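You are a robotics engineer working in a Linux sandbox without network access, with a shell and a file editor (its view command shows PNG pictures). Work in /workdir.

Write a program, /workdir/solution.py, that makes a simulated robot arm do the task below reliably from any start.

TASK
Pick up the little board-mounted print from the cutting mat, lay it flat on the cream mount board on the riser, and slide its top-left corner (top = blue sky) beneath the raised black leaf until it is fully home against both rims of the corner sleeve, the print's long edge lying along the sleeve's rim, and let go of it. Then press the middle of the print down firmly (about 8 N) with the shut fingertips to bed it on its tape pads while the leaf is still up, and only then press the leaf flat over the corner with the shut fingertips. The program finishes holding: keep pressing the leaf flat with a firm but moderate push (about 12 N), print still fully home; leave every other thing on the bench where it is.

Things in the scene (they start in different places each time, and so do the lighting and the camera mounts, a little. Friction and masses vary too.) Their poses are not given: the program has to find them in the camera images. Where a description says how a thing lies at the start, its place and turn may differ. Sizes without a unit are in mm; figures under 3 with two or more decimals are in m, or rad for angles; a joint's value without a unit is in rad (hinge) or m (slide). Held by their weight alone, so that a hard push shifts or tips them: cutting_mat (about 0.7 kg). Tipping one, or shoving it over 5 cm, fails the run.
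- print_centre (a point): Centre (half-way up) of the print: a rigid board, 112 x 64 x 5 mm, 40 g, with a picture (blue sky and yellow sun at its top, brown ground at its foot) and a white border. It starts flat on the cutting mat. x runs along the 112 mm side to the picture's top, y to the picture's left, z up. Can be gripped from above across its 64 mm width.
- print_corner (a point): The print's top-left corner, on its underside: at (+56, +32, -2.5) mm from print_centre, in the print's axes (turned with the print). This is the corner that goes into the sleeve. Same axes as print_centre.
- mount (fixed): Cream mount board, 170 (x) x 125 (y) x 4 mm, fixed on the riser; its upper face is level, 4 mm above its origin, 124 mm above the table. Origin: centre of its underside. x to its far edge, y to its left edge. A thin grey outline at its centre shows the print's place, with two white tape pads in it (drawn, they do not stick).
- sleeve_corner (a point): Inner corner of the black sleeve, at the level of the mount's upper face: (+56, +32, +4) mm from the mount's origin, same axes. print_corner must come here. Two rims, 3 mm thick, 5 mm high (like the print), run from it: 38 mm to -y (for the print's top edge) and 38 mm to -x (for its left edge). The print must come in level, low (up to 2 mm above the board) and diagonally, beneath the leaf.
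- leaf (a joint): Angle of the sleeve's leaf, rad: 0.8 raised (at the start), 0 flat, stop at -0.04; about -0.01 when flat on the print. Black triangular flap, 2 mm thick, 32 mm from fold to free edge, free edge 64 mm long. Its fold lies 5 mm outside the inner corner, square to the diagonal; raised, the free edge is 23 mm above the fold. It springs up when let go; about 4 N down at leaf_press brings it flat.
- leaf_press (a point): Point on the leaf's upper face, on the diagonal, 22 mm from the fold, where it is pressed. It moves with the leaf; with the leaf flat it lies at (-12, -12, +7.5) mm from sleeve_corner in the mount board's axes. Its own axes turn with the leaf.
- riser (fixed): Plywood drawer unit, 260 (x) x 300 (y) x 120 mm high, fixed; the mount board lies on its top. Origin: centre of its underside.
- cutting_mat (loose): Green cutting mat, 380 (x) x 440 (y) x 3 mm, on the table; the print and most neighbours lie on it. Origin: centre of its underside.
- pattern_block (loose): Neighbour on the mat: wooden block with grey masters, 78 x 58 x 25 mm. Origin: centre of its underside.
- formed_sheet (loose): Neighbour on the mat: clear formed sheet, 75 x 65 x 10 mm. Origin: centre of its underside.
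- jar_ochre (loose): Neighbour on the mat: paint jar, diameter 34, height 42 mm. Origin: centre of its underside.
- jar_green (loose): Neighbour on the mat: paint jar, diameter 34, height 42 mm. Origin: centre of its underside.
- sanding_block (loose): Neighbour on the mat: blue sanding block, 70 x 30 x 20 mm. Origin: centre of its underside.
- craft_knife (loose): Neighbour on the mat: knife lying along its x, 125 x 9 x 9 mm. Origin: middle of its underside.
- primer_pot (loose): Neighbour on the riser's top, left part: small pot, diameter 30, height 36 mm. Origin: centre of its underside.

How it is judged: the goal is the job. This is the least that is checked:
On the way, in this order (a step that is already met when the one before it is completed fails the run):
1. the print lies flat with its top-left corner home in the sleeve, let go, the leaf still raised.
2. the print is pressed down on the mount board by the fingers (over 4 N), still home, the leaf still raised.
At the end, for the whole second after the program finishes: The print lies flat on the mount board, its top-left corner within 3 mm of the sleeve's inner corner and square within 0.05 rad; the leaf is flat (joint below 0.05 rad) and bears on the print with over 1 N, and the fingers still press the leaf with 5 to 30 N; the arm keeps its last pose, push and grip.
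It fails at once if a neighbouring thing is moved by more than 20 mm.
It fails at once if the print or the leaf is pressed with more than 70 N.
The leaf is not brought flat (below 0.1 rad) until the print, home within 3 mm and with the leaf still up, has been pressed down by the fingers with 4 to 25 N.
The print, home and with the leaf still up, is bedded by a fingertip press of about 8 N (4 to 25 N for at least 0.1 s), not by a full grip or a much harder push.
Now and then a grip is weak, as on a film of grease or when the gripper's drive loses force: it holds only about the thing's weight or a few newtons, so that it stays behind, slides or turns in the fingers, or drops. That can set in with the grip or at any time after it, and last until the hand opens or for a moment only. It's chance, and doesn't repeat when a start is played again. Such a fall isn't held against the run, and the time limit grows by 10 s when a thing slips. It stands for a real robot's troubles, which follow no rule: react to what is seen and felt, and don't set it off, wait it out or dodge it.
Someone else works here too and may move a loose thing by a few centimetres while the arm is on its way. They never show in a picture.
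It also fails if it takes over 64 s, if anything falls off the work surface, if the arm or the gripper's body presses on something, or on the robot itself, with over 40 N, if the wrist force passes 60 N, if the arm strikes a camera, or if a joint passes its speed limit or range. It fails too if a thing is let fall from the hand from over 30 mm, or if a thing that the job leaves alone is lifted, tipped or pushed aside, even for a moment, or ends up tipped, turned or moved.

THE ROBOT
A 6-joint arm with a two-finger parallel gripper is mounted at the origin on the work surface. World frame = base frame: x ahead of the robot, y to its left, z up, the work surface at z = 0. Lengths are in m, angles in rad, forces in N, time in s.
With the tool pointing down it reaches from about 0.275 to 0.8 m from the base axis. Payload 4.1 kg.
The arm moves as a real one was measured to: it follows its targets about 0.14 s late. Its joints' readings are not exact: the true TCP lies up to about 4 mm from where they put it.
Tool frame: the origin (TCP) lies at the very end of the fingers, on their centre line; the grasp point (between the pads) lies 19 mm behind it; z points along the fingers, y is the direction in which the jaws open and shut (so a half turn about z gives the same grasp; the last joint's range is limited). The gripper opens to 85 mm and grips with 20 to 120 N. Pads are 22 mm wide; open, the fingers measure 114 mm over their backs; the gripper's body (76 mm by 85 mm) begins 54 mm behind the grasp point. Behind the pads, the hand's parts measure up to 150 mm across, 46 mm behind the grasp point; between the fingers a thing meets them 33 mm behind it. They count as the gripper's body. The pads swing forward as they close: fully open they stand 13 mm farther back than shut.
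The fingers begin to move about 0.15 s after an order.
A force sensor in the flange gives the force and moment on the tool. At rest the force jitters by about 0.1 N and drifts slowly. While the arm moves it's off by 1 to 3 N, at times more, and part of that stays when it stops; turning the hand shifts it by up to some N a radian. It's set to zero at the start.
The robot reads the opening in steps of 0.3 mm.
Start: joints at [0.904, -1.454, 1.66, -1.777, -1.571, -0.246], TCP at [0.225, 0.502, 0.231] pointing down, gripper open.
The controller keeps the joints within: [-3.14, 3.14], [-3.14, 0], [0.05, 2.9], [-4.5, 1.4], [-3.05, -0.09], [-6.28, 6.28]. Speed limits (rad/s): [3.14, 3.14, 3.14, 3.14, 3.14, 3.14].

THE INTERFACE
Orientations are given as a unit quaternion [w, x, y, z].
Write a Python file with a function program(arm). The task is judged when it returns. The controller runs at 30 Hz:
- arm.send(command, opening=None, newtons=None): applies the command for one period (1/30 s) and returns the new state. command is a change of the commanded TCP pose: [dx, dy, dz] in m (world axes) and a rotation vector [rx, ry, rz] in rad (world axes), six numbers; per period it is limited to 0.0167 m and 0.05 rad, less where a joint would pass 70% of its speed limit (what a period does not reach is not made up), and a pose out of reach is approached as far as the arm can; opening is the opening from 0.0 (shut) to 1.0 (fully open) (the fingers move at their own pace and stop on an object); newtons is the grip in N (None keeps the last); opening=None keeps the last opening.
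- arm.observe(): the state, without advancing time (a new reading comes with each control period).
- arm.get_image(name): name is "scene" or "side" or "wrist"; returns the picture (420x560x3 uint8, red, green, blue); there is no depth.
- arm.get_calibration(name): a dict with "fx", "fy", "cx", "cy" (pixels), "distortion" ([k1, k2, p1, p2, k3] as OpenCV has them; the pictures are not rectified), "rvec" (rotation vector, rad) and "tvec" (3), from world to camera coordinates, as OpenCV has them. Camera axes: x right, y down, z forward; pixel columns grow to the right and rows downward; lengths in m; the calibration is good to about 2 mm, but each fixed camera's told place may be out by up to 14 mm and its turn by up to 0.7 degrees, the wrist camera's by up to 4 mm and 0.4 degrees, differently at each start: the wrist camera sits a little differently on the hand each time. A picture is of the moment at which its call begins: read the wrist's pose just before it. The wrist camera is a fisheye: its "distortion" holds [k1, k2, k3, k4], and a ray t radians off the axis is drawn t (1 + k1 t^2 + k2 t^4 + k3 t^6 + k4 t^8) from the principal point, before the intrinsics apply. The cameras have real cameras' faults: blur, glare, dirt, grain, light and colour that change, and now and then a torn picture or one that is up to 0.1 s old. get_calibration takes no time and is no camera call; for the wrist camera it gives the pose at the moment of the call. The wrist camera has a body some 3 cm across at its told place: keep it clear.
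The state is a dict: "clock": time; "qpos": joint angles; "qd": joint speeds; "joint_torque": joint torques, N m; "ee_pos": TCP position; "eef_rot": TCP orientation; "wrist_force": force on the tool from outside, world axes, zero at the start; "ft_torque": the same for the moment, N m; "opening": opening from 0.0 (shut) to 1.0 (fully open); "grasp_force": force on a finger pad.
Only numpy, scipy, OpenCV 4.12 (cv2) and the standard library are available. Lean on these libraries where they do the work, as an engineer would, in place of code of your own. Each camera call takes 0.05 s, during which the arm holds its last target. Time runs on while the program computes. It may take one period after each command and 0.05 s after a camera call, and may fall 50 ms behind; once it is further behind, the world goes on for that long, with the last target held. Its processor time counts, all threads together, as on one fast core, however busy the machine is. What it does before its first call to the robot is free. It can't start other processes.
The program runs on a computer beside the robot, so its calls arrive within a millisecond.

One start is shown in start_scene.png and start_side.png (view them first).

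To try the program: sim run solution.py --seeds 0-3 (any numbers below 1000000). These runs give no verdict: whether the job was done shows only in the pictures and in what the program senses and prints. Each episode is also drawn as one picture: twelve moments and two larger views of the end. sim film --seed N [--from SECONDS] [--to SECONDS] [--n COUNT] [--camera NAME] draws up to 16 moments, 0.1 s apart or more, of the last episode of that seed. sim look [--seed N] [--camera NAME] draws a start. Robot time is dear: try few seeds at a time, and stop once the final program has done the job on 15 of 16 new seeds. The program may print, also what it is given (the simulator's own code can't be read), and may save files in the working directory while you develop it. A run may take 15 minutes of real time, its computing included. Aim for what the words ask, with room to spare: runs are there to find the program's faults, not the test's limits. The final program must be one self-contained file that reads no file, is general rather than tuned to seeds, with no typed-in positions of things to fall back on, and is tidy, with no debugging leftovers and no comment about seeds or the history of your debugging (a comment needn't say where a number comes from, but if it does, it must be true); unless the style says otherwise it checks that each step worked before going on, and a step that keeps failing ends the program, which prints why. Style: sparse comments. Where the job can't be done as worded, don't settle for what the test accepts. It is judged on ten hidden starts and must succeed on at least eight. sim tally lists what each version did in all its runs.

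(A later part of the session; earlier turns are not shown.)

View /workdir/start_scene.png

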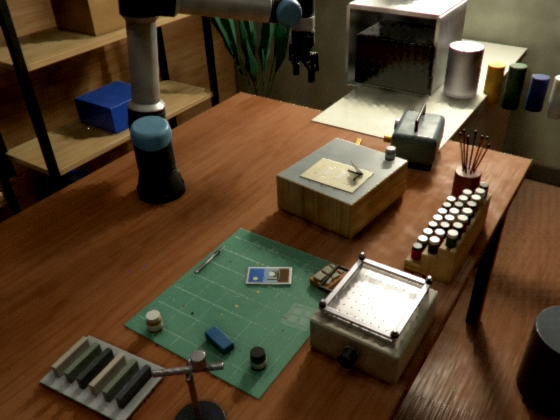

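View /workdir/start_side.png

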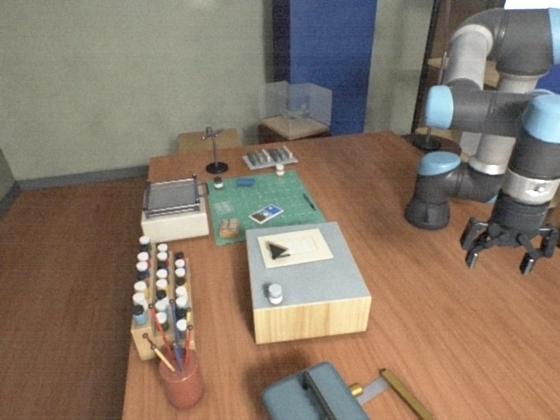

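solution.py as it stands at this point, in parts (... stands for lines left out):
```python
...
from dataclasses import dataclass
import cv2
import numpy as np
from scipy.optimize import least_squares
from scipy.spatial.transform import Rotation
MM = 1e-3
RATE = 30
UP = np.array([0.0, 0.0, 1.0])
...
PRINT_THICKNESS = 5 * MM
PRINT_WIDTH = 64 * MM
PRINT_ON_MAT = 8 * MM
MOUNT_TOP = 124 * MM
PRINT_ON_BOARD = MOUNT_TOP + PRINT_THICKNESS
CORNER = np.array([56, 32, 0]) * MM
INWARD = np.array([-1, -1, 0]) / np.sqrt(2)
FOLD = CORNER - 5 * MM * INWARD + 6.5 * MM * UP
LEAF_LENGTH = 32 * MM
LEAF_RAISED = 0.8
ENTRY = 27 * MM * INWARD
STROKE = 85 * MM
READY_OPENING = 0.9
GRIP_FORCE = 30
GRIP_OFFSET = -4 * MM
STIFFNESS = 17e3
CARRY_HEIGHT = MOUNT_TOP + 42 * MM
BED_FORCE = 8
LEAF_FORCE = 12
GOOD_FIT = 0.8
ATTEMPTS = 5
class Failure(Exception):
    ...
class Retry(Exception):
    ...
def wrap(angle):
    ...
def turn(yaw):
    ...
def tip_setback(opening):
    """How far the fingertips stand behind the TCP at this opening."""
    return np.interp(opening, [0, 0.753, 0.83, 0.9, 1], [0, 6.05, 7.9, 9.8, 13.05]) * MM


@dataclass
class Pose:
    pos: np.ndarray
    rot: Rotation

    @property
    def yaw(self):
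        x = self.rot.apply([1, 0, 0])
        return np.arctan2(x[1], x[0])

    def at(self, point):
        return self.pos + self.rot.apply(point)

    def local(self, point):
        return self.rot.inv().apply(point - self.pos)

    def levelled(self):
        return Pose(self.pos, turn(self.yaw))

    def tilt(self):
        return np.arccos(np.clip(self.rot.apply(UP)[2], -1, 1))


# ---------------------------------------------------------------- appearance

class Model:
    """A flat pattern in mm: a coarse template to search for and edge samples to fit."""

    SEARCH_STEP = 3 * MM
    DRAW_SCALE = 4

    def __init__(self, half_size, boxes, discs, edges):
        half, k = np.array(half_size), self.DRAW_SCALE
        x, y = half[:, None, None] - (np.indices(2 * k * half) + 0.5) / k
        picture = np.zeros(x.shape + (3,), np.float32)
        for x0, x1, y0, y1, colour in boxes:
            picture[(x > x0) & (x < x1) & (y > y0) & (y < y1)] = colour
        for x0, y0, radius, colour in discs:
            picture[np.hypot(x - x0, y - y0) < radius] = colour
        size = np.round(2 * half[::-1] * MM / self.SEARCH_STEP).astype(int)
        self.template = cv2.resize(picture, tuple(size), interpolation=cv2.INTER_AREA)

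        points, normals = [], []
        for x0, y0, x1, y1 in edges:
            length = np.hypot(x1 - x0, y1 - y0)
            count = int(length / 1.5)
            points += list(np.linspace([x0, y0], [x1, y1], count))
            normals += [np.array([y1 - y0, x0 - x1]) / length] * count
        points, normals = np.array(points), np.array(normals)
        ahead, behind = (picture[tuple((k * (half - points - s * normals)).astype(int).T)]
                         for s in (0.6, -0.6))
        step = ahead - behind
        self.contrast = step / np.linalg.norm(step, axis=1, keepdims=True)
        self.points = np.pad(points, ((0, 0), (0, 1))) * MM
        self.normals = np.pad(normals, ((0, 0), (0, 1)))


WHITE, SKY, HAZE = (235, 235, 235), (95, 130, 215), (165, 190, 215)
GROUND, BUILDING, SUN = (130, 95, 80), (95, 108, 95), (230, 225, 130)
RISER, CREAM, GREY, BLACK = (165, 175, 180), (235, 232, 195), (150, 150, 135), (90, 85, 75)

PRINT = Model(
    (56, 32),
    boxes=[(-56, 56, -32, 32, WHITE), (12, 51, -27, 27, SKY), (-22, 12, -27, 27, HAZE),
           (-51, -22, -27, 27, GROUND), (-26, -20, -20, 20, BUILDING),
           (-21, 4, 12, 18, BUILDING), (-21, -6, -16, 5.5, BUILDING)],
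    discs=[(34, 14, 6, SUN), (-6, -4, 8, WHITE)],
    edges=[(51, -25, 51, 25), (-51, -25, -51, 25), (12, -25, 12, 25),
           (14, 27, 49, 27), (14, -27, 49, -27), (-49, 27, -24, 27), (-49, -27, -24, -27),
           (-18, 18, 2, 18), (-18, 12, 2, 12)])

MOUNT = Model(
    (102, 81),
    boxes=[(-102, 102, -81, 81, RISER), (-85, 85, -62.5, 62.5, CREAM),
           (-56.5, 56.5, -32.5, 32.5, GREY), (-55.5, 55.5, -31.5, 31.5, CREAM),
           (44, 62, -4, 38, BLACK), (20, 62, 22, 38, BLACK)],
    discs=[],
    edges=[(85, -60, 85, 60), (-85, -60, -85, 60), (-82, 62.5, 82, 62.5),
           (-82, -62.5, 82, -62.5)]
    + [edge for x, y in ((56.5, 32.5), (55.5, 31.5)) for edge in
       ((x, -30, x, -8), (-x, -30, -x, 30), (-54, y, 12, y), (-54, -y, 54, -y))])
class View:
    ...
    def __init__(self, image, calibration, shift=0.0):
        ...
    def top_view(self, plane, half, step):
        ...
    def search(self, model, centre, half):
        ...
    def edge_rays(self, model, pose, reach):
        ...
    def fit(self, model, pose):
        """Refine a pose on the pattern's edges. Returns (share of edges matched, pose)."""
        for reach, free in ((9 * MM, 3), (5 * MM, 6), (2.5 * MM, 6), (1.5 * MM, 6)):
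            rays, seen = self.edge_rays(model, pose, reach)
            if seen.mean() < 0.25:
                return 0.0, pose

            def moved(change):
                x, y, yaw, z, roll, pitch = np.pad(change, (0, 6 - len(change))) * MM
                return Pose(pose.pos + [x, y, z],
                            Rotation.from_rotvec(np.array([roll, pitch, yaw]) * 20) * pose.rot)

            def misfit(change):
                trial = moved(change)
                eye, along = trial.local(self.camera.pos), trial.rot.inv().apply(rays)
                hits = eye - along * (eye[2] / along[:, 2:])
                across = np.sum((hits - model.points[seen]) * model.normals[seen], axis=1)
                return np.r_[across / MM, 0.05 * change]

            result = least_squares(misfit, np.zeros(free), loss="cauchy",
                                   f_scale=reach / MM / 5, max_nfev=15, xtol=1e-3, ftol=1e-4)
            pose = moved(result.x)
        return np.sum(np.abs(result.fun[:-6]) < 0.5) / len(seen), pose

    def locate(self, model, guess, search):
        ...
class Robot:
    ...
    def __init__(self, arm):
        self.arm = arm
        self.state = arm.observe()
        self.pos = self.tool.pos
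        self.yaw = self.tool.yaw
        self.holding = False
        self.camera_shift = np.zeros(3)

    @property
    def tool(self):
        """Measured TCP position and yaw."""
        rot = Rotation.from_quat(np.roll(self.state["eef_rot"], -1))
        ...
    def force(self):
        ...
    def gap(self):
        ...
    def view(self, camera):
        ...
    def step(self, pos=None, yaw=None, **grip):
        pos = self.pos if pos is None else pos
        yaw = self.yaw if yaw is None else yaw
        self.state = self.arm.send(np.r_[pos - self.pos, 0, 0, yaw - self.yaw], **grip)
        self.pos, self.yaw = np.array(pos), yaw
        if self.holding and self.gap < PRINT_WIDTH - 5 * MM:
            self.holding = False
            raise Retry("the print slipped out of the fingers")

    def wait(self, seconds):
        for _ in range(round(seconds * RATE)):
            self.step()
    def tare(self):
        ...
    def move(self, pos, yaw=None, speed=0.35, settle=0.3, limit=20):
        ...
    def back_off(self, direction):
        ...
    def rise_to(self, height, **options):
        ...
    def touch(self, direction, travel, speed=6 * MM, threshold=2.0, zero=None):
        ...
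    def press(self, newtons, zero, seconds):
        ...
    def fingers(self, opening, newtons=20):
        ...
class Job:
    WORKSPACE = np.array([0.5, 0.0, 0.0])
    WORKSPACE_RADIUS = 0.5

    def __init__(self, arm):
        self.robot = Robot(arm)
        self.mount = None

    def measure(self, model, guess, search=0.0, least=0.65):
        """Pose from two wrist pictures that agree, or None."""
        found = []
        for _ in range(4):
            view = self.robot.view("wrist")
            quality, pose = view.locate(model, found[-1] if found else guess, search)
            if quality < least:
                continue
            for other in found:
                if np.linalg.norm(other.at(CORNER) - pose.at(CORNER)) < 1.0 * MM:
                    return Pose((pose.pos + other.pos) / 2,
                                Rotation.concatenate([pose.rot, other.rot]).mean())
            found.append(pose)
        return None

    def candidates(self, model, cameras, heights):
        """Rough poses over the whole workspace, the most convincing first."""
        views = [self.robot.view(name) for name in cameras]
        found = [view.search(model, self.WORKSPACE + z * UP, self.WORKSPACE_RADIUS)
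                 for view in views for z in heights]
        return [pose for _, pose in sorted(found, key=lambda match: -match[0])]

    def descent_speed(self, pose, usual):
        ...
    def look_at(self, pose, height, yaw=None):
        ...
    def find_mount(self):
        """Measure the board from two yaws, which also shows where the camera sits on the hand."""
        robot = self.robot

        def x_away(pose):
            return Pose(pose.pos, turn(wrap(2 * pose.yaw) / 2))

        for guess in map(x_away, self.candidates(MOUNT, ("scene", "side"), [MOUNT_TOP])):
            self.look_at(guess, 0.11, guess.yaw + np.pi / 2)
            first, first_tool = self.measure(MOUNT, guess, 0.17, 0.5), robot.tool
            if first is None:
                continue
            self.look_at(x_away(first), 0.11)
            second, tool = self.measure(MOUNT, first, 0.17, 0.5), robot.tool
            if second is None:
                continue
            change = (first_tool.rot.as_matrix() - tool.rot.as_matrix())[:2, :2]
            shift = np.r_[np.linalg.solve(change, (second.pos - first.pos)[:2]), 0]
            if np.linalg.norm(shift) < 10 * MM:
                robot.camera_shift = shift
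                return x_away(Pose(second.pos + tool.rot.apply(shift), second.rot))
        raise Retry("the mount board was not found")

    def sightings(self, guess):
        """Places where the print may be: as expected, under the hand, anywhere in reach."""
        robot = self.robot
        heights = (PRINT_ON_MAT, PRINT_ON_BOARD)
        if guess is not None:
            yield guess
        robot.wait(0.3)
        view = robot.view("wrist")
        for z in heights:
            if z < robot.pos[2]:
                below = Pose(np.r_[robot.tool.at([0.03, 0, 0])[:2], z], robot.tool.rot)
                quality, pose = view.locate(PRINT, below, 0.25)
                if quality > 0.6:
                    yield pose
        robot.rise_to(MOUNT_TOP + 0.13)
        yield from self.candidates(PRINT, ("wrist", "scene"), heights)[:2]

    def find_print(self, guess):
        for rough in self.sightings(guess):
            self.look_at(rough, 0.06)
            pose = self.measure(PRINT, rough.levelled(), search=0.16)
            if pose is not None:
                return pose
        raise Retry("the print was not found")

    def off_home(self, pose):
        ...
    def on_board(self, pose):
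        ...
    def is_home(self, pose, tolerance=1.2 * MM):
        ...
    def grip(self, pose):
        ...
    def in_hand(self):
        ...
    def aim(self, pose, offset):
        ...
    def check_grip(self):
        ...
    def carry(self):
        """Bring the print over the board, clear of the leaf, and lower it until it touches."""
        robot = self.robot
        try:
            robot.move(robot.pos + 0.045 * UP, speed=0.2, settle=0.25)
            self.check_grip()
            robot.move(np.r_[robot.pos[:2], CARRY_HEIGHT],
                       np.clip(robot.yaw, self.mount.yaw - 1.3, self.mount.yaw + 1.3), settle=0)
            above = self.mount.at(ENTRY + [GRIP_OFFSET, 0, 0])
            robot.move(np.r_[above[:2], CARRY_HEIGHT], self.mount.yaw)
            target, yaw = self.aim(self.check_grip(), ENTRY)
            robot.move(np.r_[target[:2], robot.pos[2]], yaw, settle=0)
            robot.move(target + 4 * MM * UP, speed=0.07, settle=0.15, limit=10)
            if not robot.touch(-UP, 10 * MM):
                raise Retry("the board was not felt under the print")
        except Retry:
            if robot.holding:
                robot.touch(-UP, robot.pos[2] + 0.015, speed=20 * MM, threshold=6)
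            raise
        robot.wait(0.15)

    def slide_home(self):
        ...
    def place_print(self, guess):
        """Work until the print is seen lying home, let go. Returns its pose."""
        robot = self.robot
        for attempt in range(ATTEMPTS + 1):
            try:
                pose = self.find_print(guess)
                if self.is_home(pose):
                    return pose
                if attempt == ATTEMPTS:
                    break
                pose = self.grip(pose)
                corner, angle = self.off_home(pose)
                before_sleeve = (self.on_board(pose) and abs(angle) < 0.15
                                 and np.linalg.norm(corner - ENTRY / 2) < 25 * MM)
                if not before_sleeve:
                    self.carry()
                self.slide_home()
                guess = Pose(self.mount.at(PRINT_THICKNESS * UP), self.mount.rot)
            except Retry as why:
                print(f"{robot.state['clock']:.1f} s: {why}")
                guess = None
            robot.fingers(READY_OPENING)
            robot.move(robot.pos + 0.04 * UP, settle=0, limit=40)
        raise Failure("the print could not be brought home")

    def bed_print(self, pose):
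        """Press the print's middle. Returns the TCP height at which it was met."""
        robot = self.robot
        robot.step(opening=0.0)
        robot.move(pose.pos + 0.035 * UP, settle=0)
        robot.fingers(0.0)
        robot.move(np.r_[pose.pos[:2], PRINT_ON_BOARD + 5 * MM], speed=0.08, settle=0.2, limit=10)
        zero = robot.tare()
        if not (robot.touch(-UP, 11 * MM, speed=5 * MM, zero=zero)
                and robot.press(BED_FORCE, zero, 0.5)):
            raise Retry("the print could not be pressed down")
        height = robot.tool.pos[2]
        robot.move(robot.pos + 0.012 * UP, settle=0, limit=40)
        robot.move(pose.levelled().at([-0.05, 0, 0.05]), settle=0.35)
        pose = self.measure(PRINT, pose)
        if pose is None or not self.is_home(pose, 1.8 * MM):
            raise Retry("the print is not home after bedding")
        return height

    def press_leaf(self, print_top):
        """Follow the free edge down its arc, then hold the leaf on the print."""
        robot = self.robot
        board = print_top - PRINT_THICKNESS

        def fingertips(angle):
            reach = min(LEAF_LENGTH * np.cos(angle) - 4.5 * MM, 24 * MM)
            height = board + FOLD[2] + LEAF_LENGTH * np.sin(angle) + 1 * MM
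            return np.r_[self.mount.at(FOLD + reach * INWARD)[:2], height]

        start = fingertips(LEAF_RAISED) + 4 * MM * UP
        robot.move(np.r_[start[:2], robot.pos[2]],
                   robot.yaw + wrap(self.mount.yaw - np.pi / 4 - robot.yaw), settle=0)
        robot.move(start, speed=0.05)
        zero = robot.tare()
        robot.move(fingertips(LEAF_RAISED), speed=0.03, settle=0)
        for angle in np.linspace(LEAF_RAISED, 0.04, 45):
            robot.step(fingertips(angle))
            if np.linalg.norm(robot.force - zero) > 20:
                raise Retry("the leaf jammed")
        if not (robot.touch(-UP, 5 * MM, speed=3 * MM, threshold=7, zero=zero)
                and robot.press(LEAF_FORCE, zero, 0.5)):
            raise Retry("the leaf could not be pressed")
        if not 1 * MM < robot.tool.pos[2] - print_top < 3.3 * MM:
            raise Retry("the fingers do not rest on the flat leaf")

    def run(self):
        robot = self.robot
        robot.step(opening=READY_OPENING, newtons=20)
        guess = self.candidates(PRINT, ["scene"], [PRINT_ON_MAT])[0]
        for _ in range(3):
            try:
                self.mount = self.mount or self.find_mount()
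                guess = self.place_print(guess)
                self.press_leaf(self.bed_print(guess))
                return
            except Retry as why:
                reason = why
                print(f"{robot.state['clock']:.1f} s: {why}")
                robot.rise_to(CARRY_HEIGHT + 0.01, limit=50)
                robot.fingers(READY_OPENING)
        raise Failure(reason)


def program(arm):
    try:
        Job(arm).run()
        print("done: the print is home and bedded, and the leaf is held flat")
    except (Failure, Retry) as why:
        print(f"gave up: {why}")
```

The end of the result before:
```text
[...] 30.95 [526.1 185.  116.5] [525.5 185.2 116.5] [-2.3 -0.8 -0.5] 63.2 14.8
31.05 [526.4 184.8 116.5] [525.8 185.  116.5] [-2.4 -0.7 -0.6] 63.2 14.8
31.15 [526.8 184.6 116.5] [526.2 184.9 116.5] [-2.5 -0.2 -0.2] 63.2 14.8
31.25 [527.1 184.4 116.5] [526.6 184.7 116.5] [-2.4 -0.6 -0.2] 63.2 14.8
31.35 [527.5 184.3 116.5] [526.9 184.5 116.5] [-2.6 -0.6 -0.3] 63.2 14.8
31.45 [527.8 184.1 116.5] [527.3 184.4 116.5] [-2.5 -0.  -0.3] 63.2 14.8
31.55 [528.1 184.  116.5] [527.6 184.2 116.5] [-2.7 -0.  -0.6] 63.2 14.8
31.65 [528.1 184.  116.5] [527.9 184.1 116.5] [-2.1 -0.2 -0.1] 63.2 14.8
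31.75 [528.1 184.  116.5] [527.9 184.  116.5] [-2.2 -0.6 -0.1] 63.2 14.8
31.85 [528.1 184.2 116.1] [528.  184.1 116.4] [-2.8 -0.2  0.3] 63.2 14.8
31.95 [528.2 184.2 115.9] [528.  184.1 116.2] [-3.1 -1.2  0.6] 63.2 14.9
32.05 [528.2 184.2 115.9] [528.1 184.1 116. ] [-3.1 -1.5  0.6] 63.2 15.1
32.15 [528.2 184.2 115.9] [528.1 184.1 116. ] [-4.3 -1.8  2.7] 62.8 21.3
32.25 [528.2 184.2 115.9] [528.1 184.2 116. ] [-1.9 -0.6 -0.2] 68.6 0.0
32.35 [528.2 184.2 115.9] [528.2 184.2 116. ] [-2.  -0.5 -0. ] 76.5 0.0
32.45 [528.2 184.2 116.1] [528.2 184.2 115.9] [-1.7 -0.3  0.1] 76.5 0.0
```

```bash
cd /workdir; python3 - <<'E'
s=open('solution.py').read()
def rep(a,b):
    global s
    assert s.count(a)==1,a
    s=s.replace(a,b)
rep('''    def __init__(self, half_size, boxes, discs, edges):
''','''    def __init__(self, half_size, boxes, discs, edges, least_likeness, least_fit):
        self.least_likeness, self.least_fit = least_likeness, least_fit
''')
rep("(-18, 18, 2, 18), (-18, 12, 2, 12)])","(-18, 18, 2, 18), (-18, 12, 2, 12)],\n    least_likeness=0.55, least_fit=0.65)")
rep("(-54, -y, 54, -y))])","(-54, -y, 54, -y))],\n    least_likeness=0.3, least_fit=0.55)")
rep('''        return np.sum(np.abs(result.fun[:-6]) < 0.5) / len(seen), pose
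''','''        if self.likeness(model, pose) < model.least_likeness:
            return 0.0, pose
        return np.sum(np.abs(result.fun[:-6]) < 0.5) / len(seen), pose

    def likeness(self, model, pose):
        step = model.SEARCH_STEP
        top = self.top_view(pose, (len(model.template) + 2.5) * step / 2, step)
        margin = (len(top) - model.template.shape[1]) // 2 - 1
        return cv2.matchTemplate(top[:, margin:-margin], model.template, cv2.TM_CCOEFF_NORMED).max()
''')
rep("search=0.0, least=0.65)","search=0.0)")
rep("if quality < least:","if quality < model.least_fit:")
rep("guess, 0.17, 0.5)","guess, search=0.17)")
rep("first, 0.17, 0.5)","first, search=0.17)")
rep("if quality > 0.6:","if quality > PRINT.least_fit:")
rep('''    def candidates(self, model, cameras, heights):''','''    def candidates(self, model, cameras, heights, least):''')
rep('''        return [pose for _, pose in sorted(found, key=lambda match: -match[0])]''','''        found.sort(key=lambda match: -match[0])
        return [pose for score, pose in found
                if score > least and 0.3 < np.hypot(*pose.pos[:2]) < 0.78]''')
rep('''("scene", "side"), [MOUNT_TOP])''','''("scene", "side"), [MOUNT_TOP], 0.4)''')
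rep('''("wrist", "scene"), heights)[:2]''','''("wrist", "scene", "side"), heights, 0.68)''')
rep('''        guess = self.candidates(PRINT, ["scene"], [PRINT_ON_MAT])[0]
''','''        guess = next(iter(self.candidates(PRINT, ["scene"], [PRINT_ON_MAT], 0.68)), None)
''')
rep('''        robot.rise_to(MOUNT_TOP + 0.13)
        yield from''','''        robot.rise_to(MOUNT_TOP + 0.13)
        yield from''')
rep('''        raise Retry("the print was not found")''','''        raise Failure("the print cannot be seen face up anywhere in reach")''')
rep('''            self.holding = False
            raise Retry("the print slipped''','''            self.holding = False
            # The empty fingers swing forward as they close: get them open and clear at once.
            clear = max(self.pos[2], self.tool.pos[2]) + 4 * MM
            self.step(opening=READY_OPENING)
            for _ in range(5):
                self.step(np.r_[self.pos[:2], min(clear, self.pos[2] + 10 * MM)])
            raise Retry("the print slipped''')
rep('''            self.check_grip()
            robot.move(np.r_[robot.pos[:2], CARRY''','''            self.check_grip()
            if robot.state["grasp_force"] < 0.6 * GRIP_FORCE:
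                raise Retry("the grip feels too weak to carry the print")
            robot.move(np.r_[robot.pos[:2], CARRY''')
open('solution.py','w').write(s)
E
cat > t4.py <<'E'
from solution import *
import pickle,glob
cv2.setNumThreads(1)
for f in glob.glob('d/r_*.pkl'):
    L,I=pickle.load(open(f,'rb')); out=[];last=-9
    for t,c,im,cal in I:
        if c!='wrist' or t-last<.5: continue
        last=t; v=View(im,cal); cp=v.camera.pos; ax=v.camera.rot.apply([0,0,1])
        z=.129 if cp[1]>.05 else .008
        g=Pose(cp+ax*(z-cp[2])/ax[2],turn(0))
        PRINT.least_likeness=0;MOUNT.least_likeness=0
        q,p=v.locate(PRINT,g,.2); o='%.0f:P%.2f/%.2f'%(t,q,v.likeness(PRINT,p))
        if t<7: q,p=v.locate(MOUNT,Pose(np.r_[g.pos[:2],.124],turn(0)),.2); o+=' M%.2f/%.2f'%(q,v.likeness(MOUNT,p))
        out.append(o)
    print(f,*out)
E
python3 t4.py
```

```text
d/r_42425.pkl 4:P0.37/0.34 M1.00/0.74 6:P0.47/0.49 M0.99/0.73 8:P1.00/0.97 10:P1.00/0.75 13:P0.47/0.46 16:P0.56/0.41 18:P0.99/0.77 24:P0.95/0.75 29:P0.73/0.57
d/r_40298.pkl 4:P0.44/0.47 M1.00/0.75 6:P0.27/0.49 M0.97/0.71 9:P1.00/0.95 11:P1.00/0.75 16:P0.91/0.98 20:P1.00/0.96 22:P1.00/0.75 25:P0.57/0.55 28:P0.33/0.35 30:P0.32/0.11 36:P0.94/0.80 41:P0.76/0.58
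d/r_41953.pkl 4:P0.25/0.49 M0.92/0.58 6:P0.43/0.35 M0.95/0.54 9:P1.00/0.92 11:P1.00/0.90 14:P0.28/0.51 18:P0.48/0.43 20:P1.00/0.64 26:P0.96/0.75 31:P0.45/0.54
d/r_42204.pkl 4:P0.40/0.53 M0.96/0.72 6:P0.48/0.50 M0.99/0.69 8:P0.95/0.97 10:P0.97/0.68 14:P0.49/0.32 17:P1.00/0.97 18:P1.00/0.97 20:P1.00/0.77 23:P0.57/0.50 25:P0.41/0.36 27:P1.00/0.70 34:P0.95/0.81 40:P0.98/0.83
d/r_41484.pkl 4:P0.45/0.33 M0.99/0.77 6:P0.44/0.37 M1.00/0.73 9:P1.00/0.98 10:P1.00/0.77 14:P0.68/0.45 16:P0.34/0.51 19:P1.00/0.91 20:P1.00/0.98 22:P1.00/0.73 25:P1.00/0.63 30:P0.94/0.81 36:P0.98/0.82
d/r_42698.pkl 4:P0.33/0.54 M1.00/0.78 6:P0.46/0.38 M1.00/0.76 9:P1.00/0.96 11:P1.00/0.74 14:P0.37/0.40 17:P1.00/0.98 23:P1.00/0.98 26:P1.00/0.88 30:P0.61/0.51 32:P0.44/0.53 34:P0.99/0.88 40:P0.95/0.74 46:P0.97/0.79
d/r_42151.pkl 4:P0.50/0.52 M1.00/0.70 6:P0.50/0.50 M0.98/0.69 9:P1.00/0.96 11:P1.00/0.92 14:P0.56/0.52 17:P0.66/0.49 19:P0.98/0.70 25:P0.95/0.76 31:P0.83/0.61
```

```bash
cd /workdir; python3 - <<'E'
s=open('solution.py').read()
def rep(a,b):
    global s
    assert s.count(a)==1,a
    s=s.replace(a,b)
rep('''    def likeness(self, model, pose):
''','''    def likeness(self, model, pose):
        """How well the hues at `pose` match the pattern's, whatever the shading."""
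''')
rep('''        return cv2.matchTemplate(top[:, margin:-margin], model.template, cv2.TM_CCOEFF_NORMED).max()
''','''        hues = [image / (image.sum(axis=2, keepdims=True) + 30)
                for image in (top[:, margin:-margin], model.template)]
        return cv2.matchTemplate(*hues, cv2.TM_CCOEFF_NORMED).max()
''')
open('solution.py','w').write(s)
E
sed -i 's/likeness=0/likeness=-1/g' t4.py; python3 t4.py
```

```text
d/r_42425.pkl 4:P0.37/0.41 M1.00/0.60 6:P0.47/0.40 M0.99/0.69 8:P1.00/0.98 10:P1.00/0.97 13:P0.47/0.11 16:P0.56/0.42 18:P0.99/0.95 24:P0.95/0.94 29:P0.73/0.61
d/r_40298.pkl 4:P0.44/0.46 M1.00/0.63 6:P0.27/0.67 M0.97/0.68 9:P1.00/0.97 11:P1.00/0.98 16:P0.91/0.99 20:P1.00/0.98 22:P1.00/0.98 25:P0.57/0.68 28:P0.33/0.50 30:P0.32/-0.04 36:P0.94/0.95 41:P0.76/0.67
d/r_41953.pkl 4:P0.27/-0.31 M0.92/0.26 6:P0.43/0.61 M0.95/0.24 9:P1.00/0.93 11:P1.00/0.94 14:P0.46/0.17 18:P0.48/0.64 20:P1.00/0.95 26:P0.96/0.95 31:P0.45/0.65
d/r_42204.pkl 4:P0.40/0.06 M0.96/0.65 6:P0.48/0.67 M0.99/0.64 8:P0.95/0.98 10:P0.97/0.91 14:P0.49/0.45 17:P1.00/0.99 18:P1.00/0.99 20:P1.00/0.97 23:P0.57/0.80 25:P0.41/0.52 27:P1.00/0.97 34:P0.95/0.95 40:P0.98/0.96
d/r_41484.pkl 4:P0.45/0.39 M0.99/0.75 6:P0.44/0.41 M1.00/0.72 9:P1.00/0.99 10:P1.00/0.98 14:P0.68/0.67 16:P0.34/0.39 19:P1.00/0.99 20:P1.00/0.99 22:P1.00/0.98 25:P1.00/0.97 30:P0.94/0.96 36:P0.98/0.97
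d/r_42698.pkl 4:P0.33/0.52 M1.00/0.80 6:P0.46/0.46 M1.00/0.79 9:P1.00/0.98 11:P1.00/0.97 14:P0.37/0.18 17:P1.00/0.99 23:P1.00/0.99 26:P1.00/0.95 30:P0.61/0.69 32:P0.44/0.58 34:P0.99/0.98 40:P0.95/0.92 46:P0.97/0.95
d/r_42151.pkl 4:P0.63/-0.17 M1.00/0.71 6:P0.50/0.68 M0.98/0.71 9:P1.00/0.98 11:P1.00/0.97 14:P0.56/0.65 17:P0.66/0.61 19:P0.98/0.96 25:P0.95/0.93 31:P0.83/0.75
```

```bash
cd /workdir; python3 - <<'E'
s=open('solution.py').read()
def rep(a,b):
    global s
    assert s.count(a)==1,a
    s=s.replace(a,b)
rep("edges, least_likeness, least_fit):","edges, least_fit, least_likeness=-1.0):")
rep("least_likeness=0.55, least_fit=0.65)","least_fit=0.65, least_likeness=0.75)")
rep("least_likeness=0.3, least_fit=0.55)","least_fit=0.55)")
rep('''        robot.rise_to(MOUNT_TOP + 0.13)
        yield from self.candidates(PRINT, ("wrist", "scene", "side"), heights, 0.68)
''','''        robot.rise_to(MOUNT_TOP + 0.13, settle=0)
        robot.move(self.WORKSPACE + robot.pos[2] * UP)
        for camera in ("wrist", "scene", "side", "wrist"):
            yield from self.candidates(PRINT, [camera], heights, 0.68)
''')
rep('''            raise Retry("the print is not home after bedding")
''','''            raise Retry("the print is not home after bedding")
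        corner, angle = self.off_home(pose)
        self.say(f"bedded with {push:.1f} N; corner {np.hypot(*corner[:2]) / MM:.1f} mm from home, "
                 f"turned {angle:.3f} rad")
''')
rep('''        height = robot.tool.pos[2]
''','''        height, push = robot.tool.pos[2], (robot.force - zero)[2]
''')
rep('''        if not 1 * MM < robot.tool.pos[2] - print_top < 3.3 * MM:
            raise Retry("the fingers do not rest on the flat leaf")
''','''        thickness = robot.tool.pos[2] - print_top
        if not 1 * MM < thickness < 3 * MM:
            raise Retry("the fingers do not rest on the flat leaf")
        self.say(f"done: holding the leaf with {(robot.force - zero)[2]:.1f} N, "
                 f"{thickness / MM:.1f} mm above the print")
''')
s=s.replace('''print(f"{robot.state['clock']:.1f} s: {why}")''','self.say(why)')
rep('''    def measure(self''','''    def say(self, text):
        print(f"{self.robot.state['clock']:.1f} s: {text}")

    def measure(self''')
rep('''        print("done: the print is home and bedded, and the leaf is held flat")
''','')
open('solution.py','w').write(s)
E
sed -n '/^class Robot/,$p' solution.py; awk 'length>100' solution.py
```

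```text
class Robot:
    """Moves the tool, always pointing down, by position and yaw."""

    def __init__(self, arm):
        self.arm = arm
        self.state = arm.observe()
        self.pos = self.tool.pos
        self.yaw = self.tool.yaw
        self.holding = False
        self.camera_shift = np.zeros(3)

    @property
    def tool(self):
        """Measured TCP position and yaw."""
        rot = Rotation.from_quat(np.roll(self.state["eef_rot"], -1))
        return Pose(np.array(self.state["ee_pos"]), rot).levelled()

    @property
    def force(self):
        return np.array(self.state["wrist_force"])

    @property
    def gap(self):
        return self.state["opening"] * STROKE

    def view(self, camera):
        shift = self.tool.rot.apply(self.camera_shift) if camera == "wrist" else 0.0
        calibration = self.arm.get_calibration(camera)
        return View(self.arm.get_image(camera), calibration, shift)

    def step(self, pos=None, yaw=None, **grip):
        pos = self.pos if pos is None else pos
        yaw = self.yaw if yaw is None else yaw
        self.state = self.arm.send(np.r_[pos - self.pos, 0, 0, yaw - self.yaw], **grip)
        self.pos, self.yaw = np.array(pos), yaw
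        if self.holding and self.gap < PRINT_WIDTH - 5 * MM:
            self.holding = False
            # The empty fingers swing forward as they close: get them open and clear at once.
            clear = max(self.pos[2], self.tool.pos[2]) + 4 * MM
            self.step(opening=READY_OPENING)
            for _ in range(5):
                self.step(np.r_[self.pos[:2], min(clear, self.pos[2] + 10 * MM)])
            raise Retry("the print slipped out of the fingers")

    def wait(self, seconds):
        for _ in range(round(seconds * RATE)):
            self.step()

    def tare(self):
        readings = []
        for _ in range(4):
            self.step()
            readings.append(self.force)
        return np.mean(readings, axis=0)

    def move(self, pos, yaw=None, speed=0.35, settle=0.3, limit=20):
        """Straight move; backs off and asks for a retry if the force changes by `limit`."""
        start, start_yaw, zero = self.pos, self.yaw, self.force
        yaw = start_yaw if yaw is None else yaw
        distance = np.linalg.norm(pos - start)
        cruise = max(distance / speed, abs(yaw - start_yaw) / 1.3, 0.1)
        ramp = 0.35 if cruise > 0.2 or distance > 0.01 else 0.2
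        pace = np.convolve(np.ones(int(np.ceil(cruise * RATE))), np.hanning(round(ramp * RATE) + 2))
        for share in np.cumsum(pace[1:-1]) / pace.sum():
            self.step(start + share * (pos - start), start_yaw + share * (yaw - start_yaw))
            if np.linalg.norm(self.force - zero) > limit:
                self.back_off((start - pos) / max(distance, MM))
                raise Retry("the hand ran into something")
        self.wait(settle)

    def back_off(self, direction):
        target = self.tool.pos + 3 * MM * direction
        for _ in range(8):
            self.step(self.pos + np.clip(target - self.pos, -9 * MM, 9 * MM))

    def rise_to(self, height, **options):
        if self.pos[2] < height:
            self.move(np.r_[self.pos[:2], height], **options)

    def touch(self, direction, travel, speed=6 * MM, threshold=2.0, zero=None):
        """Advance until something is felt and stop there. False if nothing was felt."""
        zero = self.tare() if zero is None else zero
        end = self.pos + travel * direction
        for _ in range(int(travel / speed * RATE) + 6):
            left = (end - self.pos) @ direction
            self.step(self.pos + min(speed / RATE, left) * direction)
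            push = (zero - self.force) @ direction
            if push > threshold:
                lead = (self.pos - self.tool.pos) @ direction
                self.step(self.pos - lead * direction)
                return True
        return False

    def press(self, newtons, zero, seconds):
        """Regulate the downward push until it has stayed near `newtons` for `seconds`."""
        steady, floor = 0, self.pos[2] - 4 * MM
        for _ in range(4 * RATE):
            error = newtons - (self.force - zero)[2]
            steady = steady + 1 if abs(error) < 1.2 else 0
            if steady >= seconds * RATE:
                return True
            if self.pos[2] < floor:
                break
            self.step(self.pos - 0.11 * error / STIFFNESS * UP)
        return False

    def fingers(self, opening, newtons=20):
        """Order an opening and wait until the fingers have stopped."""
        self.holding = False
        self.step(opening=opening, newtons=newtons)
        gaps = []
        while len(gaps) < 2 * RATE and (len(gaps) < 10 or np.ptp(gaps[-4:]) > 0.4 * MM):
            self.step()
            gaps.append(self.gap)


# ----------------------------------------------------------------------- job

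class Job:
    WORKSPACE = np.array([0.5, 0.0, 0.0])
    WORKSPACE_RADIUS = 0.5

    def __init__(self, arm):
        self.robot = Robot(arm)
        self.mount = None

    def say(self, text):
        print(f"{self.robot.state['clock']:.1f} s: {text}")

    def measure(self, model, guess, search=0.0):
        """Pose from two wrist pictures that agree, or None."""
        found = []
        for _ in range(4):
            view = self.robot.view("wrist")
            quality, pose = view.locate(model, found[-1] if found else guess, search)
            if quality < model.least_fit:
                continue
            for other in found:
                if np.linalg.norm(other.at(CORNER) - pose.at(CORNER)) < 1.0 * MM:
                    return Pose((pose.pos + other.pos) / 2,
                                Rotation.concatenate([pose.rot, other.rot]).mean())
            found.append(pose)
        return None

    def candidates(self, model, cameras, heights, least):
        """Rough poses over the whole workspace, the most convincing first."""
        views = [self.robot.view(name) for name in cameras]
        found = [view.search(model, self.WORKSPACE + z * UP, self.WORKSPACE_RADIUS)
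                 for view in views for z in heights]
        found.sort(key=lambda match: -match[0])
        return [pose for score, pose in found
                if score > least and 0.3 < np.hypot(*pose.pos[:2]) < 0.78]

    def descent_speed(self, pose, usual):
        """Low beside the riser the hand may meet it, so there it goes slowly enough to stop."""
        near = np.linalg.norm((pose.pos - self.mount.pos)[:2]) < 0.25
        return 0.03 if near and pose.pos[2] < MOUNT_TOP / 2 else usual

    def look_at(self, pose, height, yaw=None):
        """Travel above everything on the bench to a place where the wrist camera sees `pose`."""
        robot = self.robot
        yaw = pose.yaw if yaw is None else yaw
        yaw = min((yaw + k * 2 * np.pi for k in (-1, 0, 1)),
                  key=lambda a: abs(a - robot.yaw) + 10 * (abs(a) > 4.5))
        target = pose.pos + turn(yaw).apply([-0.02, 0, height])
        if np.linalg.norm((target - robot.pos)[:2]) > 0.05 or abs(yaw - robot.yaw) > 0.3:
            robot.rise_to(CARRY_HEIGHT + 0.01, settle=0)
            if target[2] < CARRY_HEIGHT:
                robot.move(np.r_[target[:2], CARRY_HEIGHT + 0.01], yaw, settle=0)
        speed = self.descent_speed(pose, 0.35) if self.mount else 0.35
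        robot.move(target, yaw, speed, settle=0.35, limit=12)

    def find_mount(self):
        """Measure the board from two yaws, which also shows where the camera sits on the hand."""
        robot = self.robot

        def x_away(pose):
            return Pose(pose.pos, turn(wrap(2 * pose.yaw) / 2))

        for guess in map(x_away, self.candidates(MOUNT, ("scene", "side"), [MOUNT_TOP], 0.4)):
            self.look_at(guess, 0.11, guess.yaw + np.pi / 2)
            first, first_tool = self.measure(MOUNT, guess, search=0.17), robot.tool
            if first is None:
                continue
            self.look_at(x_away(first), 0.11)
            second, tool = self.measure(MOUNT, first, search=0.17), robot.tool
            if second is None:
                continue
            change = (first_tool.rot.as_matrix() - tool.rot.as_matrix())[:2, :2]
            shift = np.r_[np.linalg.solve(change, (second.pos - first.pos)[:2]), 0]
            if np.linalg.norm(shift) < 10 * MM:
                robot.camera_shift = shift
                return x_away(Pose(second.pos + tool.rot.apply(shift), second.rot))
        raise Retry("the mount board was not found")

    def sightings(self, guess):
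        """Places where the print may be: as expected, under the hand, anywhere in reach."""
        robot = self.robot
        heights = (PRINT_ON_MAT, PRINT_ON_BOARD)
        if guess is not None:
            yield guess
        robot.wait(0.3)
        view = robot.view("wrist")
        for z in heights:
            if z < robot.pos[2]:
                below = Pose(np.r_[robot.tool.at([0.03, 0, 0])[:2], z], robot.tool.rot)
                quality, pose = view.locate(PRINT, below, 0.25)
                if quality > PRINT.least_fit:
                    yield pose
        robot.rise_to(MOUNT_TOP + 0.13, settle=0)
        robot.move(self.WORKSPACE + robot.pos[2] * UP)
        for camera in ("wrist", "scene", "side", "wrist"):
            yield from self.candidates(PRINT, [camera], heights, 0.68)

    def find_print(self, guess):
        for rough in self.sightings(guess):
            self.look_at(rough, 0.06)
            pose = self.measure(PRINT, rough.levelled(), search=0.16)
            if pose is not None:
                return pose
        raise Failure("the print cannot be seen face up anywhere in reach")

    def off_home(self, pose):
        """The print corner's offset from the sleeve corner in the board's axes, and its turn."""
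        corner = self.mount.local(pose.at(CORNER)) - CORNER - PRINT_THICKNESS * UP
        return corner, wrap(pose.yaw - self.mount.yaw)

    def on_board(self, pose):
        height = pose.pos[2] - self.mount.pos[2] - PRINT_THICKNESS
        # Overexposure shrinks the picture inside its white border, so it can look too low.
        return -5 * MM < height < 2.5 * MM and pose.tilt() < 0.045

    def is_home(self, pose, tolerance=1.2 * MM):
        corner, angle = self.off_home(pose)
        return self.on_board(pose) and np.hypot(*corner[:2]) < tolerance and abs(angle) < 0.02

    def grip(self, pose):
        """Straddle the print, feel for the surface beneath it, and close just above that."""
        robot = self.robot
        setback = tip_setback(READY_OPENING)
        for _ in range(3):
            target = pose.at([GRIP_OFFSET, 0, 0])
            yaw = robot.yaw + wrap(pose.yaw - robot.yaw)
            robot.move(np.r_[target[:2], max(robot.pos[2], target[2] + 0.03)], yaw, settle=0)
            robot.move(target + (7 * MM - setback) * UP, speed=self.descent_speed(pose, 0.08),
                       limit=8)
            now = self.measure(PRINT, pose, search=0.14)
            if now is None:
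                raise Retry("the print is no longer under the hand")
            shifted = np.linalg.norm((now.at(CORNER) - pose.at(CORNER))[:2]) > 2.5 * MM
            pose = now
            if not shifted:
                break
            robot.rise_to(target[2] + 0.045, settle=0)
        else:
            raise Retry("the print keeps moving")
        robot.move(np.r_[pose.at([GRIP_OFFSET, 0, 0])[:2], robot.pos[2] - 2 * MM],
                   robot.yaw + wrap(pose.yaw - robot.yaw), settle=0.1)
        if not robot.touch(-UP, 20 * MM, speed=9 * MM, threshold=2.5):
            raise Retry("no surface was felt beside the print")
        swing = setback - tip_setback(PRINT_WIDTH / STROKE)
        robot.move(robot.pos + (swing + 0.7 * MM) * UP, settle=0, limit=40)
        robot.fingers(0.0, GRIP_FORCE)
        if abs(robot.gap - PRINT_WIDTH) > 4 * MM:
            raise Retry("the fingers did not close on the print")
        robot.holding = True
        return pose

    def in_hand(self):
        """The held print's pose, or None if it has turned out of the camera's sight."""
        tool = self.robot.tool
        return self.measure(PRINT, Pose(tool.at([-GRIP_OFFSET, 0, 10.4 * MM]), tool.rot),
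                            search=0.12)

    def aim(self, pose, offset):
        """TCP position and yaw that put the held print level and `offset` away from home."""
        robot = self.robot
        angle = wrap(self.mount.yaw - pose.yaw)
        centre = self.mount.at(offset + PRINT_THICKNESS * UP)
        return centre + turn(angle).apply(robot.tool.pos - pose.pos), robot.yaw + angle

    def check_grip(self):
        pose = self.in_hand()
        if pose is None or pose.tilt() > 0.06:
            raise Retry("the print turned in the fingers")
        return pose

    def carry(self):
        """Bring the print over the board, clear of the leaf, and lower it until it touches."""
        robot = self.robot
        try:
            robot.move(robot.pos + 0.045 * UP, speed=0.2, settle=0.25)
            self.check_grip()
            if robot.state["grasp_force"] < 0.6 * GRIP_FORCE:
                raise Retry("the grip feels too weak to carry the print")
            robot.move(np.r_[robot.pos[:2], CARRY_HEIGHT],
                       np.clip(robot.yaw, self.mount.yaw - 1.3, self.mount.yaw + 1.3), settle=0)
            above = self.mount.at(ENTRY + [GRIP_OFFSET, 0, 0])
            robot.move(np.r_[above[:2], CARRY_HEIGHT], self.mount.yaw)
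            target, yaw = self.aim(self.check_grip(), ENTRY)
            robot.move(np.r_[target[:2], robot.pos[2]], yaw, settle=0)
            robot.move(target + 4 * MM * UP, speed=0.07, settle=0.15, limit=10)
            if not robot.touch(-UP, 10 * MM):
                raise Retry("the board was not felt under the print")
        except Retry:
            if robot.holding:
                robot.touch(-UP, robot.pos[2] + 0.015, speed=20 * MM, threshold=6)
            raise
        robot.wait(0.15)

    def slide_home(self):
        """From resting on the board: slide diagonally under the leaf and feel for both rims."""
        robot = self.robot
        rest, hover = robot.pos[2], 0.8 * MM
        pose = self.in_hand()
        if pose is None or not self.on_board(pose):
            raise Retry("the print does not lie flat on the board")
        if pose.local(robot.tool.pos)[0] > 1 * MM:
            raise Retry("the fingers have slid too near the rim")
        short = 2 * MM
        target, yaw = self.aim(pose, np.array([-short, -short, 0]))
        robot.move(robot.pos + hover * UP, yaw, settle=0)
        robot.move(np.r_[target[:2], rest + hover], speed=0.03, settle=0.2, limit=8)
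        ahead, left = self.mount.rot.apply(np.eye(3)[:2])
        zero = robot.tare()
        if not robot.touch(left, short + 3 * MM, speed=4 * MM, zero=zero):
            raise Retry("the long rim was not felt")
        robot.move(robot.pos - 0.4 * MM * left, settle=0.1)
        robot.touch(ahead, short + 2.5 * MM, speed=4 * MM)
        robot.move(np.r_[(robot.pos + 0.3 * MM * left)[:2], rest + 0.2 * MM], settle=0.1)

    def place_print(self, guess):
        """Work until the print is seen lying home, let go. Returns its pose."""
        robot = self.robot
        for attempt in range(ATTEMPTS + 1):
            try:
                pose = self.find_print(guess)
                if self.is_home(pose):
                    return pose
                if attempt == ATTEMPTS:
                    break
                pose = self.grip(pose)
                corner, angle = self.off_home(pose)
                before_sleeve = (self.on_board(pose) and abs(angle) < 0.15
                                 and np.linalg.norm(corner - ENTRY / 2) < 25 * MM)
                if not before_sleeve:
                    self.carry()
                self.slide_home()
                guess = Pose(self.mount.at(PRINT_THICKNESS * UP), self.mount.rot)
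            except Retry as why:
                self.say(why)
                guess = None
            robot.fingers(READY_OPENING)
            robot.move(robot.pos + 0.04 * UP, settle=0, limit=40)
        raise Failure("the print could not be brought home")

    def bed_print(self, pose):
        """Press the print's middle. Returns the TCP height at which it was met."""
        robot = self.robot
        robot.step(opening=0.0)
        robot.move(pose.pos + 0.035 * UP, settle=0)
        robot.fingers(0.0)
        robot.move(np.r_[pose.pos[:2], PRINT_ON_BOARD + 5 * MM], speed=0.08, settle=0.2, limit=10)
        zero = robot.tare()
        if not (robot.touch(-UP, 11 * MM, speed=5 * MM, zero=zero)
                and robot.press(BED_FORCE, zero, 0.5)):
            raise Retry("the print could not be pressed down")
        height, push = robot.tool.pos[2], (robot.force - zero)[2]
        robot.move(robot.pos + 0.012 * UP, settle=0, limit=40)
        robot.move(pose.levelled().at([-0.05, 0, 0.05]), settle=0.35)
        pose = self.measure(PRINT, pose)
        if pose is None or not self.is_home(pose, 1.8 * MM):
            raise Retry("the print is not home after bedding")
        corner, angle = self.off_home(pose)
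        self.say(f"bedded with {push:.1f} N; corner {np.hypot(*corner[:2]) / MM:.1f} mm from home, "
                 f"turned {angle:.3f} rad")
        return height

    def press_leaf(self, print_top):
        """Follow the free edge down its arc, then hold the leaf on the print."""
        robot = self.robot
        board = print_top - PRINT_THICKNESS

        def fingertips(angle):
            reach = min(LEAF_LENGTH * np.cos(angle) - 4.5 * MM, 24 * MM)
            height = board + FOLD[2] + LEAF_LENGTH * np.sin(angle) + 1 * MM
            return np.r_[self.mount.at(FOLD + reach * INWARD)[:2], height]

        start = fingertips(LEAF_RAISED) + 4 * MM * UP
        robot.move(np.r_[start[:2], robot.pos[2]],
                   robot.yaw + wrap(self.mount.yaw - np.pi / 4 - robot.yaw), settle=0)
        robot.move(start, speed=0.05)
        zero = robot.tare()
        robot.move(fingertips(LEAF_RAISED), speed=0.03, settle=0)
        for angle in np.linspace(LEAF_RAISED, 0.04, 45):
            robot.step(fingertips(angle))
            if np.linalg.norm(robot.force - zero) > 20:
                raise Retry("the leaf jammed")
        if not (robot.touch(-UP, 5 * MM, speed=3 * MM, threshold=7, zero=zero)
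                and robot.press(LEAF_FORCE, zero, 0.5)):
            raise Retry("the leaf could not be pressed")
        thickness = robot.tool.pos[2] - print_top
        if not 1 * MM < thickness < 3 * MM:
            raise Retry("the fingers do not rest on the flat leaf")
        self.say(f"done: holding the leaf with {(robot.force - zero)[2]:.1f} N, "
                 f"{thickness / MM:.1f} mm above the print")

    def run(self):
        robot = self.robot
        robot.step(opening=READY_OPENING, newtons=20)
        guess = next(iter(self.candidates(PRINT, ["scene"], [PRINT_ON_MAT], 0.68)), None)
        for _ in range(3):
            try:
                self.mount = self.mount or self.find_mount()
                guess = self.place_print(guess)
                self.press_leaf(self.bed_print(guess))
                return
            except Retry as why:
                reason = why
                self.say(why)
                robot.rise_to(CARRY_HEIGHT + 0.01, limit=50)
                robot.fingers(READY_OPENING)
        raise Failure(reason)


def program(arm):
    try:
        Job(arm).run()
    except (Failure, Retry) as why:
        print(f"gave up: {why}")
```

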